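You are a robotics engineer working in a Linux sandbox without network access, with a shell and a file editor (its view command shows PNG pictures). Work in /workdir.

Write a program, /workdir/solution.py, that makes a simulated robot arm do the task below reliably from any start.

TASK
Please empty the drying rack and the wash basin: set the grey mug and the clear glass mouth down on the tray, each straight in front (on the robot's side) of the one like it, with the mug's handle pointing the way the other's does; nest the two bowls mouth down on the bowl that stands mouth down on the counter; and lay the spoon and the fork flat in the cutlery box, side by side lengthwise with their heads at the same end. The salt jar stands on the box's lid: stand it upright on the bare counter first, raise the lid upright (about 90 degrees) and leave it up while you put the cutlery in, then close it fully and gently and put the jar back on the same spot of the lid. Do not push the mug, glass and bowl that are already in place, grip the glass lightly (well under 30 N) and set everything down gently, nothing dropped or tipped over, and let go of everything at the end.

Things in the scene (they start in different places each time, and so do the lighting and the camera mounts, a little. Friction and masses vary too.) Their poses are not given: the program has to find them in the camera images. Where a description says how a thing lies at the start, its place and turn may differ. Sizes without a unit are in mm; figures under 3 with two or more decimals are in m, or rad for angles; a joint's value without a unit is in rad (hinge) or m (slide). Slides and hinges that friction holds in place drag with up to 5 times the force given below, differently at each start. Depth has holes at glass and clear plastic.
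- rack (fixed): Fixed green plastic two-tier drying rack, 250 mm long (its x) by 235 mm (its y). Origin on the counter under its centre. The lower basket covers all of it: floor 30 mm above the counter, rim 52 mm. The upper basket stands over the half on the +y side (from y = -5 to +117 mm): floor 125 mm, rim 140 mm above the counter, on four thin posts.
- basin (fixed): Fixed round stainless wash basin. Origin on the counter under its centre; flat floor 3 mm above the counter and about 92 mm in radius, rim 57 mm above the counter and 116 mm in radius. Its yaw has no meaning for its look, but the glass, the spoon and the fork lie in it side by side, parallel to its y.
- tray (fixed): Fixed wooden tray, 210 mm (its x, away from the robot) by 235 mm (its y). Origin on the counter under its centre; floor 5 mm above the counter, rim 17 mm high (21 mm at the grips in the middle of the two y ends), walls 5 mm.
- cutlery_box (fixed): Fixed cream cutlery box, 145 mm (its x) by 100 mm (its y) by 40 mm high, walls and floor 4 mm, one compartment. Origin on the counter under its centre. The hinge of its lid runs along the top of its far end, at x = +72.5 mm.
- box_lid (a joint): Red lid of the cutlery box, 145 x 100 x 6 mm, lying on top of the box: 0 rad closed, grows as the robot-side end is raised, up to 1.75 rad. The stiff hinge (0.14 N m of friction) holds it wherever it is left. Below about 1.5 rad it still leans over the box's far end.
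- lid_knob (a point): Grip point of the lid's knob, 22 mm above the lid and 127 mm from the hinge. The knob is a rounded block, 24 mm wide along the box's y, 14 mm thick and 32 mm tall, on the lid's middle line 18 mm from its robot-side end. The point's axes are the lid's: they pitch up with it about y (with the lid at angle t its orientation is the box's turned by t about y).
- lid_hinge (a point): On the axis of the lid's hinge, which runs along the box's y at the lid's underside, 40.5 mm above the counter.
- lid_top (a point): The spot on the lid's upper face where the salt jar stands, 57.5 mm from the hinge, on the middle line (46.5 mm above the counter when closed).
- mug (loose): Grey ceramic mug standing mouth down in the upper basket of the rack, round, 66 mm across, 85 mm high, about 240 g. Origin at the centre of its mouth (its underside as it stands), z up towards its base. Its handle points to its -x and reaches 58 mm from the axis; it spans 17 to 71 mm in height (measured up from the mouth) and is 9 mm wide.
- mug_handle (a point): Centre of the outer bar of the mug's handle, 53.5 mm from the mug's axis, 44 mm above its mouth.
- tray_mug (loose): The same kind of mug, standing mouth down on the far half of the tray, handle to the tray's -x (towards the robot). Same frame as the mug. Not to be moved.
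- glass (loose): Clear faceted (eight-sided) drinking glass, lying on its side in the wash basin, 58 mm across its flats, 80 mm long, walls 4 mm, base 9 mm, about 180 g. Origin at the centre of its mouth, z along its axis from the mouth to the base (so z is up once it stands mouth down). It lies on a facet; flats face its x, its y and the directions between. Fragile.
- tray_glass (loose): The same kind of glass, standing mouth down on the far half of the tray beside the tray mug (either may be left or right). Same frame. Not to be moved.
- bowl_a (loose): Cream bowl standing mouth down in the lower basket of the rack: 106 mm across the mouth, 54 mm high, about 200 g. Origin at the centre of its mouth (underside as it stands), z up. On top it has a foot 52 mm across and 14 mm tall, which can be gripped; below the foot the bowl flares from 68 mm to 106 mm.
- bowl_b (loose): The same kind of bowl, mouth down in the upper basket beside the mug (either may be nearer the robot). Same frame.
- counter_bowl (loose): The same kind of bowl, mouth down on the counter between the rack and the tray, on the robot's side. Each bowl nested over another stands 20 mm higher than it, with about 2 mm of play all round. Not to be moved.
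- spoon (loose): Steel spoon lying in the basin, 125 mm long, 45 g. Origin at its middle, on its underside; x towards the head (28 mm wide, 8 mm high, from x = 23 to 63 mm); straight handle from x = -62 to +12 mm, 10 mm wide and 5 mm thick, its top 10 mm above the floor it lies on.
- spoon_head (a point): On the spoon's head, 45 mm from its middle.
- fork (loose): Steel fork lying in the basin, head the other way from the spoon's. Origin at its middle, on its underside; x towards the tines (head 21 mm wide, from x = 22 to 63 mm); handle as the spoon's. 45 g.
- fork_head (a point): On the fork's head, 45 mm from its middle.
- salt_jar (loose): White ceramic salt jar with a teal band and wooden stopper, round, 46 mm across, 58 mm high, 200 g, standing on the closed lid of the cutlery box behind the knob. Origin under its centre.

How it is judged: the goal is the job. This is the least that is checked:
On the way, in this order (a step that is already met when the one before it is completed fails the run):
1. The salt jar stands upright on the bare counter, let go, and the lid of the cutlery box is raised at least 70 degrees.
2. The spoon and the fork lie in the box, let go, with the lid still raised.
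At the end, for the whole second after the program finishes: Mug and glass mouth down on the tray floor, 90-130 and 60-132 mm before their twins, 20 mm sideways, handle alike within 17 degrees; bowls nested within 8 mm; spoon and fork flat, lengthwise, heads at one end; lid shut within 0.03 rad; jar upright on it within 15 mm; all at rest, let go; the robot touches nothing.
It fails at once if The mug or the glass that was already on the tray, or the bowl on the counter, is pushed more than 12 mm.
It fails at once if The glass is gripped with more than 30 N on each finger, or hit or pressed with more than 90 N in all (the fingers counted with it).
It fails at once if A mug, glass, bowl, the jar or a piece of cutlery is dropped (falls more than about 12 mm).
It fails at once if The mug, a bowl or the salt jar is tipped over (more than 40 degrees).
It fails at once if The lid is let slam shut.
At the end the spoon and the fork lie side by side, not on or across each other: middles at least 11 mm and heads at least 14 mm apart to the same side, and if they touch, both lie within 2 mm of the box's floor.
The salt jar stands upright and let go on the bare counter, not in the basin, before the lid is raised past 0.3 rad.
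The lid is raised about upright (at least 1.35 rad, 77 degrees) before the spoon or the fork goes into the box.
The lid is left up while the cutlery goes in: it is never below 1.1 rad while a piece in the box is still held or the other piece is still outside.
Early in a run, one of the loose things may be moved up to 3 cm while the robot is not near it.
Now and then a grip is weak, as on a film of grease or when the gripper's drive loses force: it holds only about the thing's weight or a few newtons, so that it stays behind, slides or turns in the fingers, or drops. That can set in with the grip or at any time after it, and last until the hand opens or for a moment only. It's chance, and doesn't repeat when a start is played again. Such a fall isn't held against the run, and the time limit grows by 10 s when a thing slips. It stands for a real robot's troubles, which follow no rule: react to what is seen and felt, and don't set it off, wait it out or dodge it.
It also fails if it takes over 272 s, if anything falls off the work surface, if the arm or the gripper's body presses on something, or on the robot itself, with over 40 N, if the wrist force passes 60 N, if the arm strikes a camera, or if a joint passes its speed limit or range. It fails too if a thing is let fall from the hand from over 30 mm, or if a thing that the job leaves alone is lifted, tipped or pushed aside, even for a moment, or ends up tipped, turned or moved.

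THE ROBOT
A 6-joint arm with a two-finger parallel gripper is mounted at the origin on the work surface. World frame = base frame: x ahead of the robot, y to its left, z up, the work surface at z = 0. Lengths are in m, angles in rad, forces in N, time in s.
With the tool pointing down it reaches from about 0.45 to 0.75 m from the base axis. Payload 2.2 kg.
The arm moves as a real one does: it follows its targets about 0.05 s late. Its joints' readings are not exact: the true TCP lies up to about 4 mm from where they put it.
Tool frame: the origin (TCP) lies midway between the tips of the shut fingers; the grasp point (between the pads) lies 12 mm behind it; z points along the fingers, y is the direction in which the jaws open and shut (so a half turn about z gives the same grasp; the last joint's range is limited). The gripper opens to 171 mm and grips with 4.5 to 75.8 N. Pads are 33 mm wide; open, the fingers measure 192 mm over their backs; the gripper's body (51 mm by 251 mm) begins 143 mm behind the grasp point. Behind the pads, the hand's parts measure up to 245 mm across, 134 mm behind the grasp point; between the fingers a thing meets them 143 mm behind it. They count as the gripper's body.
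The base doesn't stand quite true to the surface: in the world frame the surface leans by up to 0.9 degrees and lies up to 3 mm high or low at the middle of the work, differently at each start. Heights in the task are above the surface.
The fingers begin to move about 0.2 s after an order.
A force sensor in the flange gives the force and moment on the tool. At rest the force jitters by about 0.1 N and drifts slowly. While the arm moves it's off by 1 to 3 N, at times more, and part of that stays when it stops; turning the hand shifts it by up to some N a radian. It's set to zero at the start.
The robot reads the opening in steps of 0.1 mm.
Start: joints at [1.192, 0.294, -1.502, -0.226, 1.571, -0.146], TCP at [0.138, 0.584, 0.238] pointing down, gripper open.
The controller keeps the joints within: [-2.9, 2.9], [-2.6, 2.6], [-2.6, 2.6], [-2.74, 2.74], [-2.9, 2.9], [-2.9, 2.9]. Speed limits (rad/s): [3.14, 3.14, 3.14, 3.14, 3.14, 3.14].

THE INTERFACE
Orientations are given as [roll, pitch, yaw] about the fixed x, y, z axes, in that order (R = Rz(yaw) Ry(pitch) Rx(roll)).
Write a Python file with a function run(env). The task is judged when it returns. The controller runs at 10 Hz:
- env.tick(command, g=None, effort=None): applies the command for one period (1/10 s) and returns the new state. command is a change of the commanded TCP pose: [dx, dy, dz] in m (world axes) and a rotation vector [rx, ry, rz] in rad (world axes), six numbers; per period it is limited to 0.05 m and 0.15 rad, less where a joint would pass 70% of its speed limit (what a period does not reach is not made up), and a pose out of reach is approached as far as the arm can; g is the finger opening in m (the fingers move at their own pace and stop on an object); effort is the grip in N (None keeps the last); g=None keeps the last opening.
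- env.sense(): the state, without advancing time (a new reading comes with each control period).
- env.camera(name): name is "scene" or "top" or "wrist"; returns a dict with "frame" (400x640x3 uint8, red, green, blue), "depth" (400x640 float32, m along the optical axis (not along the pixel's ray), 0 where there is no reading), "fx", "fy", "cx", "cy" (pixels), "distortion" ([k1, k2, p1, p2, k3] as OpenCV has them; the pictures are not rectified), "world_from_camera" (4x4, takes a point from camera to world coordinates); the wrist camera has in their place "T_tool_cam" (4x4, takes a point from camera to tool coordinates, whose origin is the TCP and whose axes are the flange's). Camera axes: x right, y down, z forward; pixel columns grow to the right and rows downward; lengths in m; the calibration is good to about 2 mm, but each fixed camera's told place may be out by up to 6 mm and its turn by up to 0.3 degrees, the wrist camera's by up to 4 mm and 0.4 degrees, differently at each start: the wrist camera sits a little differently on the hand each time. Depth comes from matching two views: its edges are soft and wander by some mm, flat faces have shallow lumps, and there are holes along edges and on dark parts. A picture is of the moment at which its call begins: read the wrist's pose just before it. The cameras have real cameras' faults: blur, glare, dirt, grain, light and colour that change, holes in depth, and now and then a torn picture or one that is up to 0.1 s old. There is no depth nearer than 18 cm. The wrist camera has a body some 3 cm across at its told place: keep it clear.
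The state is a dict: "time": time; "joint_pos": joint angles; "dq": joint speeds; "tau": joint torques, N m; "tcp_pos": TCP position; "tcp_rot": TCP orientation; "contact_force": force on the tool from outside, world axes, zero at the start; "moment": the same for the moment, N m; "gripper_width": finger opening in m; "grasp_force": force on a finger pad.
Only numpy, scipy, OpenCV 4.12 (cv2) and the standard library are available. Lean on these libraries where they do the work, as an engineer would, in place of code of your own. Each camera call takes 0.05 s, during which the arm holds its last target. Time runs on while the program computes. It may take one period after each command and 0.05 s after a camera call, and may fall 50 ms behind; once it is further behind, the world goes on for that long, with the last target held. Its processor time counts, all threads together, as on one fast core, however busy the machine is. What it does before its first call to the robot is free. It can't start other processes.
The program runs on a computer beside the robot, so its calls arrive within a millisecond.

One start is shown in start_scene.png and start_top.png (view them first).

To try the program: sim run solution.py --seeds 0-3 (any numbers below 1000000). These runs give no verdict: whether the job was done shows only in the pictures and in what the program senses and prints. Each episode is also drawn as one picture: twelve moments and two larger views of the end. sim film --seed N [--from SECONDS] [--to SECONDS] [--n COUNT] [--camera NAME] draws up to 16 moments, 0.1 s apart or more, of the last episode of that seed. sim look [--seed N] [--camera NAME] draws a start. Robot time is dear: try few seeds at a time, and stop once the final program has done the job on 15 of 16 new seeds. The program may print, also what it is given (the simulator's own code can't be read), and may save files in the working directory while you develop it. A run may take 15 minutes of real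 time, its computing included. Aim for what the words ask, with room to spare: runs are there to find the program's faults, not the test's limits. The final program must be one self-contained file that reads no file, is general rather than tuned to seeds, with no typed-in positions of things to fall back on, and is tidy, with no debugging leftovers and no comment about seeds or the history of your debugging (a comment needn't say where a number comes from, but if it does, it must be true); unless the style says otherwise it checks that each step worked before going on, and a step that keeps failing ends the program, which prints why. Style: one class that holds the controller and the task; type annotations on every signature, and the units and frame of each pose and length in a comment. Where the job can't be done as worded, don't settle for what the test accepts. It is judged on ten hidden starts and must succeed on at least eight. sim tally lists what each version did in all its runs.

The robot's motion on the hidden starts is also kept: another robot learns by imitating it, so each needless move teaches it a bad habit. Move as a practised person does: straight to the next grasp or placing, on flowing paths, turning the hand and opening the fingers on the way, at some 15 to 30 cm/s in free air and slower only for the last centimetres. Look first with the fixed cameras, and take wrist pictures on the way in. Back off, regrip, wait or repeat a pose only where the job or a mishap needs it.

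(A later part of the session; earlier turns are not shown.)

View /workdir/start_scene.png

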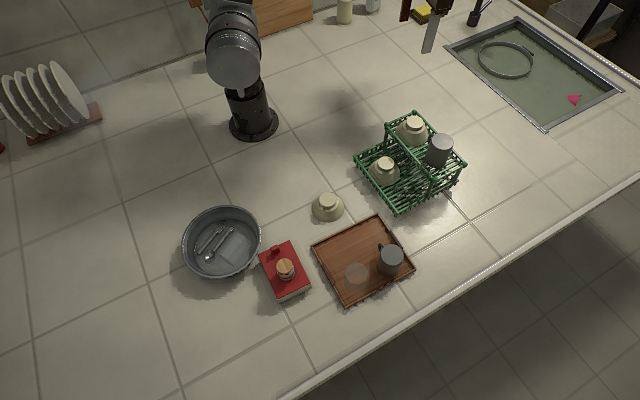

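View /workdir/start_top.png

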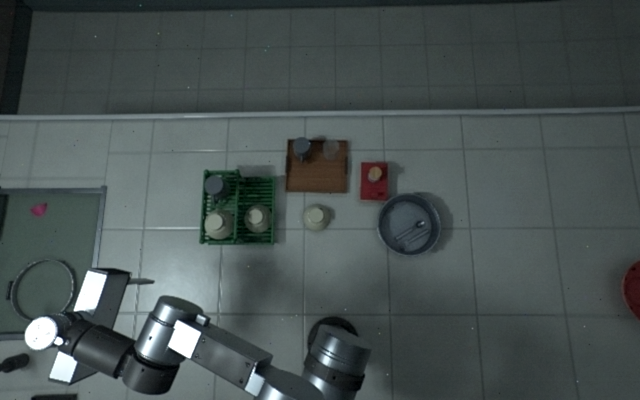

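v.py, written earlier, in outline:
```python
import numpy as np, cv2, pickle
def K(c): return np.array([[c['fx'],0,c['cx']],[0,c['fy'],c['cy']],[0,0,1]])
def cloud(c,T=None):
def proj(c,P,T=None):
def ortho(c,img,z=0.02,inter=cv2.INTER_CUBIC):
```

```bash
cd /workdir; cat > p1.py <<'E'
import numpy as np, pickle
from scipy.spatial.transform import Rotation as R
def run(env):
    s=env.sense(); log=[]; shots=[]
    st={'p':np.array(s['tcp_pos']),'r':R.from_euler('xyz',s['tcp_rot'])}
    def down(yaw,tilt=0,roll=0): return R.from_euler('z',yaw)*R.from_euler('y',-tilt)*R.from_euler('x',np.pi+roll)
    def tick(p,r,g=None):
        s=env.tick(np.r_[p-st['p'],(r*st['r'].inv()).as_rotvec()],g,20); st['p']=p; st['r']=r
        log.append((p,r.as_rotvec(),g,s))
    def go(p,r,g=None,w=5):
        p=np.array(p);p0=st['p'];r0=st['r'];rv=(r*r0.inv()).as_rotvec()
        n=int(max(np.linalg.norm(p-p0)/.018,np.linalg.norm(rv)/.07,6))
        for i in range(1,n+1):
            u=(1-np.cos(np.pi*i/n))/2; tick(p0+u*(p-p0),R.from_rotvec(rv*u)*r0,g)
        for i in range(w): tick(p,r,g)
    def shot(n,cams=('wrist',)):
        for c in cams: shots.append((n,c,env.sense(),env.camera(c)))
    shot('start',('wrist','top','scene'))
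    for i in range(5): tick(st['p'],st['r'])
    go([.2,.55,.32],down(1.0),0.08,10); shot('g80')
    go([.52,.33,.32],down(0.3),0.1); shot('rack')
    go([.52,.33,.26],down(0.3)); shot('rack2')
    go([.42,.1,.26],down(0),None,0)
    go([.42,.1,.13],down(0)); shot('bowl')
    go([.62,.0,.18],down(0)); shot('tray')
    go([.56,-.17,.17],down(0)); shot('box')
    go([.39,-.35,.17],down(0),0.171); shot('basin',('wrist','scene'))
    go([.39,-.35,.09],down(-.7),0.03,15); shot('basin2')
    go([.39,-.35,.16],down(-.7,-.7),0.09); shot('basin3',('wrist','scene','top'))
    go([.5,-.25,.25],down(.8,.6),0.0); shot('shut',('wrist','scene','top'))
    go([.6,0,.2],down(0,.8),0.09); shot('tilt',('wrist','scene','top'))
    go([.68,-.2,.2],down(0,-.3),0.04); shot('lidup',('wrist','scene','top'))
    pickle.dump((log,shots),open('d/survey.pkl','wb'))
E
time sim run p1.py --seeds 3; ls pics
cat > a1.py <<'E'
from v import *
from scipy.spatial.transform import Rotation as R
np.set_printoptions(precision=4,suppress=True,linewidth=200)
log,shots=pickle.load(open('d/survey.pkl','rb'))
def Tw(s,c):
    T=np.eye(4);T[:3,:3]=R.from_euler('xyz',s['tcp_rot']).as_matrix();T[:3,3]=s['tcp_pos'];return T@np.array(c['T_tool_cam'])
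if __name__=='__main__':
  W=[(n,s,c) for n,k,s,c in shots if k=='wrist'][1:]
  ims=[c['frame'][...,::-1] for n,s,c in W]; cv2.imwrite('d/w.png',np.vstack([np.hstack(ims[i:i+3]) for i in range(0,12,3)]))
  ims=[hm(c,Tw(s,c),.22 if 'rack' in n else .1) for n,s,c in W]; cv2.imwrite('d/w2.png',np.vstack([np.hstack(ims[i:i+3]) for i in range(0,12,3)]))
  ims=[c['frame'][...,::-1] for n,k,s,c in shots if k!='wrist'][2:]; cv2.imwrite('d/w3.png',np.vstack([np.hstack(ims[i:i+3]) for i in range(0,9,3)]))
  for i,(p,r,g,s) in enumerate(log):
    if i<60 or i%8==0: print(round(s['time'],2),p,((s['tcp_pos']-p)*1e3).round(1),(R.from_euler('xyz',s['tcp_rot'])*R.from_rotvec(r).inv()).as_rotvec().round(3),g,round(s['gripper_width'],4),s['contact_force'].round(1))
E
python3 a1.py
```

View /workdir/d/w.png

View /workdir/d/w2.png

View /workdir/d/w3.png

```text
seed 3: ran (26.9 s)
  peaks (forces smoothed over 0.04 s; joint_speed as a share of its limit): {'wrist_N': 3.13, 'joint_speed': 0.71}
seed 3 drawn, picture: /workdir/pics/film_7_3.png
1 run
film_7_3.png
0.25 [0.1365 0.5785 0.2322] [-0.1  0.   0. ] [0. 0. 0.] None 0.1714 [-0.7  0.1 -0.1]
0.35 [0.1365 0.5785 0.2322] [-0.  0.  0.] [ 0. -0.  0.] None 0.1714 [-0.4  0.1  0.1]
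0.45 [0.1365 0.5785 0.2322] [-0.  0.  0.] [ 0. -0.  0.] None 0.1714 [-0.6  0.2 -0.2]
0.55 [0.1365 0.5785 0.2322] [-0.  0.  0.] [0. 0. 0.] None 0.1714 [0.1 0.1 0.1]
0.65 [0.1365 0.5785 0.2322] [-0.  0.  0.] [ 0. -0.  0.] None 0.1714 [-0.7 -0.1 -0.2]
0.75 [0.1408 0.5766 0.2381] [-3.5  0.3 -5. ] [-0.004  0.002  0.012] 0.08 0.1714 [-1.8 -0.  -3.8]
0.85 [0.1524 0.5714 0.2542] [-7.   3.2 -8.8] [-0.003  0.002  0.03 ] 0.08 0.1714 [-2.1  3.  -4.7]
0.95 [0.1683 0.5643 0.2761] [-7.8  5.5 -8.6] [ 0.002 -0.001  0.039] 0.08 0.1636 [-0.8  0.4 -2.2]
1.05 [0.1841 0.5571 0.2981] [-6.3  6.1 -5.9] [ 0.005 -0.005  0.038] 0.08 0.1514 [-0.   0.9 -2.6]
1.15 [0.1957 0.5519 0.3141] [-2.8  5.8 -0.8] [ 0.009 -0.009  0.026] 0.08 0.1389 [ 0.7 -0.6  0.9]
1.25 [0.2  0.55 0.32] [1.6 4.7 5.3] [ 0.012 -0.012  0.008] 0.08 0.1261 [ 1.6 -1.6  2.3]
1.35 [0.2  0.55 0.32] [2.2 3.7 5.9] [ 0.01  -0.01  -0.001] 0.08 0.1134 [ 0.6 -1.5 -0.1]
1.45 [0.2  0.55 0.32] [1.3 3.8 4.7] [ 0.008 -0.008  0.   ] 0.08 0.1007 [ 0.5 -0.8 -0.9]
1.55 [0.2  0.55 0.32] [1.2 4.1 4.6] [ 0.008 -0.008  0.   ] 0.08 0.0881 [ 0.4 -1.4 -0.7]
1.65 [0.2  0.55 0.32] [1.3 4.3 4.8] [ 0.009 -0.009  0.001] 0.08 0.081 [-0.5 -0.8 -0.9]
1.75 [0.2  0.55 0.32] [1.5 4.8 5.5] [ 0.01  -0.009  0.001] 0.08 0.0801 [-0.1 -1.4 -0.1]
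1.85 [0.2  0.55 0.32] [1.7 5.  5.9] [ 0.011 -0.01   0.001] 0.08 0.08 [-0.  -1.5 -0.6]
1.95 [0.2  0.55 0.32] [1.7 5.1 6. ] [ 0.011 -0.01   0.001] 0.08 0.08 [ 0.2 -1.7 -0.7]
2.05 [0.2  0.55 0.32] [1.7 5.2 6.2] [ 0.011 -0.01   0.001] 0.08 0.08 [ 0.4 -1.4 -1. ]
2.15 [0.2  0.55 0.32] [1.8 5.3 6.1] [ 0.012 -0.01   0.   ] 0.08 0.08 [ 0.2 -1.3 -1.3]
2.25 [0.2  0.55 0.32] [1.8 5.3 6.2] [ 0.012 -0.01   0.001] 0.08 0.08 [ 0.1 -1.2 -1.4]
2.4 [0.2018 0.5488 0.32  ] [0.3 6.5 6.2] [ 0.012 -0.01   0.004] 0.1 0.08 [-0.8 -1.4 -0.3]
2.5 [0.2071 0.5451 0.32  ] [-1.5  7.9  6. ] [ 0.012 -0.01   0.008] 0.1 0.08 [-1.  -0.8 -0.8]
2.6 [0.2158 0.5391 0.32  ] [-2.8  8.5  5.9] [ 0.011 -0.01   0.01 ] 0.1 0.0878 [-0.5  0.  -1.9]
2.7 [0.2278 0.5309 0.32  ] [-3.8  9.3  6.3] [ 0.012 -0.01   0.012] 0.1 0.0978 [-0.1  0.  -2.6]
2.8 [0.2427 0.5206 0.32  ] [-4.7 10.   6.5] [ 0.012 -0.011  0.015] 0.1 0.0997 [-0.8 -1.5 -1.3]
2.9 [0.2602 0.5086 0.32  ] [-5.8 10.6  6.6] [ 0.011 -0.011  0.017] 0.1 0.1 [-1.6 -0.3 -2.4]
3.0 [0.28  0.495 0.32 ] [-6.7 11.3  6.7] [ 0.011 -0.012  0.019] 0.1 0.1 [-1.6 -0.7 -1.9]
3.1 [0.3015 0.4802 0.32  ] [-7.4 11.7  6.8] [ 0.01  -0.013  0.02 ] 0.1 0.1 [-3.2 -1.  -0.8]
3.2 [0.3244 0.4645 0.32  ] [-7.9 12.   6.9] [ 0.01  -0.013  0.021] 0.1 0.1 [-0.3 -0.8 -0.6]
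3.3 [0.348  0.4482 0.32  ] [-8.3 12.   6.9] [ 0.009 -0.014  0.022] 0.1 0.1 [ 0.8 -1.6 -1. ]
3.4 [0.372  0.4318 0.32  ] [-8.3 12.   7.2] [ 0.009 -0.015  0.022] 0.1 0.1 [-1.2 -2.  -1.1]
3.5 [0.3956 0.4155 0.32  ] [-7.9 11.9  7.5] [ 0.009 -0.016  0.021] 0.1 0.1 [-0.6 -2.3 -0.6]
3.6 [0.4185 0.3998 0.32  ] [-7.5 11.5  7.2] [ 0.007 -0.016  0.02 ] 0.1 0.1 [-0.6 -1.2  0.1]
3.7 [0.44  0.385 0.32 ] [-6.8 10.9  7.1] [ 0.006 -0.017  0.019] 0.1 0.1 [ 1.4 -1.2 -0.6]
3.8 [0.4598 0.3714 0.32  ] [-5.9 10.2  6.9] [ 0.005 -0.017  0.017] 0.1 0.1 [ 1.5 -0.  -1.1]
3.9 [0.4773 0.3594 0.32  ] [-4.9  9.4  6.7] [ 0.005 -0.017  0.015] 0.1 0.1 [ 1.  -2.2 -0.6]
4.0 [0.4922 0.3491 0.32  ] [-3.7  8.5  6.5] [ 0.004 -0.016  0.012] 0.1 0.1 [ 1.6 -3.5  0.1]
4.1 [0.5042 0.3409 0.32  ] [-2.5  7.8  6.3] [ 0.003 -0.016  0.01 ] 0.1 0.1 [ 1.1 -2.5 -0.2]
4.2 [0.5129 0.3349 0.32  ] [-1.2  7.1  6. ] [ 0.003 -0.015  0.007] 0.1 0.1 [ 2.2 -2.  -0.8]
4.3 [0.5182 0.3312 0.32  ] [0.1 6.3 5.9] [ 0.002 -0.015  0.004] 0.1 0.1 [ 1.1 -2.5 -0.4]
4.4 [0.52 0.33 0.32] [1.6 5.4 6. ] [ 0.002 -0.015  0.001] 0.1 0.1 [ 0.3 -2.9 -0.3]
4.5 [0.52 0.33 0.32] [1.9 5.4 6.2] [ 0.003 -0.015  0.   ] 0.1 0.1 [-0.8 -2.2 -0.2]
4.6 [0.52 0.33 0.32] [1.8 5.5 6.2] [ 0.003 -0.015  0.001] 0.1 0.1 [-0.2 -2.4 -0.1]
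4.7 [0.52 0.33 0.32] [1.8 5.5 6.2] [ 0.003 -0.015  0.001] 0.1 0.1 [-0.4 -1.4  0.2]
4.8 [0.52 0.33 0.32] [1.8 5.4 6.2] [ 0.003 -0.015  0.   ] 0.1 0.1 [-0.4 -1.6 -0.6]
4.9 [0.52 0.33 0.32] [1.8 5.5 6.2] [ 0.003 -0.015  0.001] 0.1 0.1 [-0.8 -1.3 -0.2]
5.05 [0.52  0.33  0.316] [2.4 5.7 9.6] [ 0.003 -0.017  0.   ] None 0.1 [ 0.8 -2.1  0.4]
5.15 [0.52  0.33  0.305] [ 3.   6.  13.7] [ 0.004 -0.02   0.   ] None 0.1 [ 0.7 -2.2  1.4]
5.25 [0.52 0.33 0.29] [ 2.2  5.6 13.8] [ 0.003 -0.016  0.001] None 0.1 [ 0.7 -3.6  0.4]
5.35 [0.52  0.33  0.275] [ 1.3  5.2 12.6] [ 0.002 -0.014  0.001] None 0.1 [ 1.1 -1.9 -0.8]
5.45 [0.52  0.33  0.264] [ 0.9  5.  10.2] [ 0.001 -0.013  0.001] None 0.1 [ 1.2 -2.4 -0.6]
5.55 [0.52 0.33 0.26] [0.2 4.7 5.6] [ 0.    -0.01   0.001] None 0.1 [ 0.8 -2.3 -3.1]
5.65 [0.52 0.33 0.26] [1.5 5.2 5.7] [ 0.002 -0.014  0.   ] None 0.1 [ 1.2 -1.6 -0.4]
5.75 [0.52 0.33 0.26] [2.  5.5 6.6] [ 0.003 -0.016  0.001] None 0.1 [ 1.1 -1.7  0. ]
5.85 [0.52 0.33 0.26] [1.9 5.5 6.5] [ 0.003 -0.016  0.001] None 0.1 [ 0.8 -1.9 -0.9]
5.95 [0.52 0.33 0.26] [2.  5.4 6.6] [ 0.003 -0.016  0.   ] None 0.1 [ 0.9 -2.  -0.9]
6.05 [0.52 0.33 0.26] [2.  5.4 6.5] [ 0.003 -0.016  0.   ] None 0.1 [ 0.5 -1.7 -0.5]
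6.2 [0.5185 0.3267 0.26  ] [3.  7.4 6.3] [ 0.003 -0.016  0.003] None 0.1 [ 0.3 -2.3 -0.7]
6.3 [0.5143 0.3168 0.26  ] [ 4.2 10.5  5.5] [ 0.002 -0.014  0.007] None 0.1 [-0.3 -0.7 -1. ]
6.8 [0.464  0.2011 0.26  ] [ 7.6 17.5  7.9] [ 0.001 -0.018  0.016] None 0.1 [ 0.8 -1.8 -2.1]
7.6 [0.42   0.1    0.2355] [ 4.8  5.4 19. ] [-0.002 -0.026 -0.   ] None 0.1 [ 0.8 -2.7  3.6]
8.4 [0.42 0.1  0.13] [2.6 5.4 7. ] [-0.002 -0.017  0.   ] None 0.1 [ 0.1 -3.6 -0.7]
9.25 [0.52  0.05  0.155] [-9.5 11.1  3.2] [-0.002 -0.015  0.001] None 0.1 [-0.6 -1.5 -0.2]
10.05 [0.62 0.   0.18] [1.8 4.9 5.3] [-0.002 -0.014 -0.   ] None 0.1 [-0.1 -1.8 -1.2]
10.9 [ 0.59  -0.085  0.175] [ 5.8 16.7  7.3] [-0.003 -0.016  0.001] None 0.1 [-0.5 -2.3 -0.9]
11.7 [ 0.56 -0.17  0.17] [2.1 5.7 6.9] [-0.002 -0.016  0.001] None 0.1 [-0.2 -2.4 -0.7]
12.55 [ 0.4852 -0.2492  0.17  ] [10.6 14.2  6.9] [-0.003 -0.016  0.001] 0.171 0.1453 [ 0.6 -2.  -0.2]
13.35 [ 0.39 -0.35  0.17] [1.8 4.6 7.2] [-0.004 -0.017 -0.001] 0.171 0.171 [ 0.  -2.8 -0.5]
14.25 [ 0.39   -0.35    0.1369] [ 2.7  5.  13.2] [-0.007 -0.016  0.051] 0.03 0.151 [-0.6 -2.5 -0.8]
15.05 [ 0.39 -0.35  0.09] [2.3 5.1 6.5] [-0.012 -0.011  0.001] 0.03 0.0495 [-1.5 -4.1 -0.9]
15.85 [ 0.39 -0.35  0.09] [2.  5.3 6.3] [-0.012 -0.01   0.   ] 0.03 0.03 [-0.7 -3.5 -0.4]
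16.7 [ 0.39   -0.35    0.1142] [1.4 5.7 1.9] [-0.041 -0.046 -0.   ] 0.09 0.0499 [ 0.4 -4.9  0.8]
17.5 [ 0.39 -0.35  0.16] [ 2.1  4.9 -0.2] [-0.032 -0.037  0.001] 0.09 0.09 [-1.  -3.1 -2.6]
18.45 [ 0.399  -0.3418  0.1674] [1.2 2.7 1.4] [-0.033 -0.025 -0.019] 0.0 0.0575 [-0.8 -2.5 -1.7]
19.25 [ 0.4418 -0.3029  0.2024] [0.  2.3 2.4] [-0.008 -0.017 -0.044] 0.0 0.0005 [ 0.5 -3.5  0.1]
20.05 [ 0.4871 -0.2617  0.2395] [-0.   2.9  3. ] [ 0.023 -0.018 -0.028] 0.0 0.0005 [-0.3 -1.5 -0.3]
20.85 [ 0.5  -0.25  0.25] [2.5 4.5 2.4] [ 0.036 -0.038 -0.001] 0.0 0.0005 [-0.3 -1.7  0.2]
21.8 [ 0.525  -0.1875  0.2375] [-0.  -7.9  6.3] [ 0.022 -0.039  0.027] 0.09 0.033 [ 1.  -4.8  0.5]
22.6 [ 0.5957 -0.0108  0.2022] [ -8.4 -39.6   5.3] [-0.011 -0.013  0.133] 0.09 0.09 [ 0.3 -2.1  0.7]
23.55 [ 0.6009 -0.0022  0.2   ] [ -8.6 -33.    3.6] [-0.01  -0.02   0.111] 0.04 0.09 [ 0.1 -2.2 -0.4]
24.35 [ 0.6524 -0.1309  0.2   ] [-17.9  -2.9   0.1] [ 0.057 -0.187  0.096] 0.04 0.0401 [ 2.4 -1.  -0.1]
25.15 [ 0.68 -0.2   0.2 ] [-15.2  -8.4  -3.6] [ 0.092 -0.156  0.067] 0.04 0.0399 [ 0.6 -2.2 -1. ]

real	0m53.453s
user	0m0.035s
sys	0m0.007s
```

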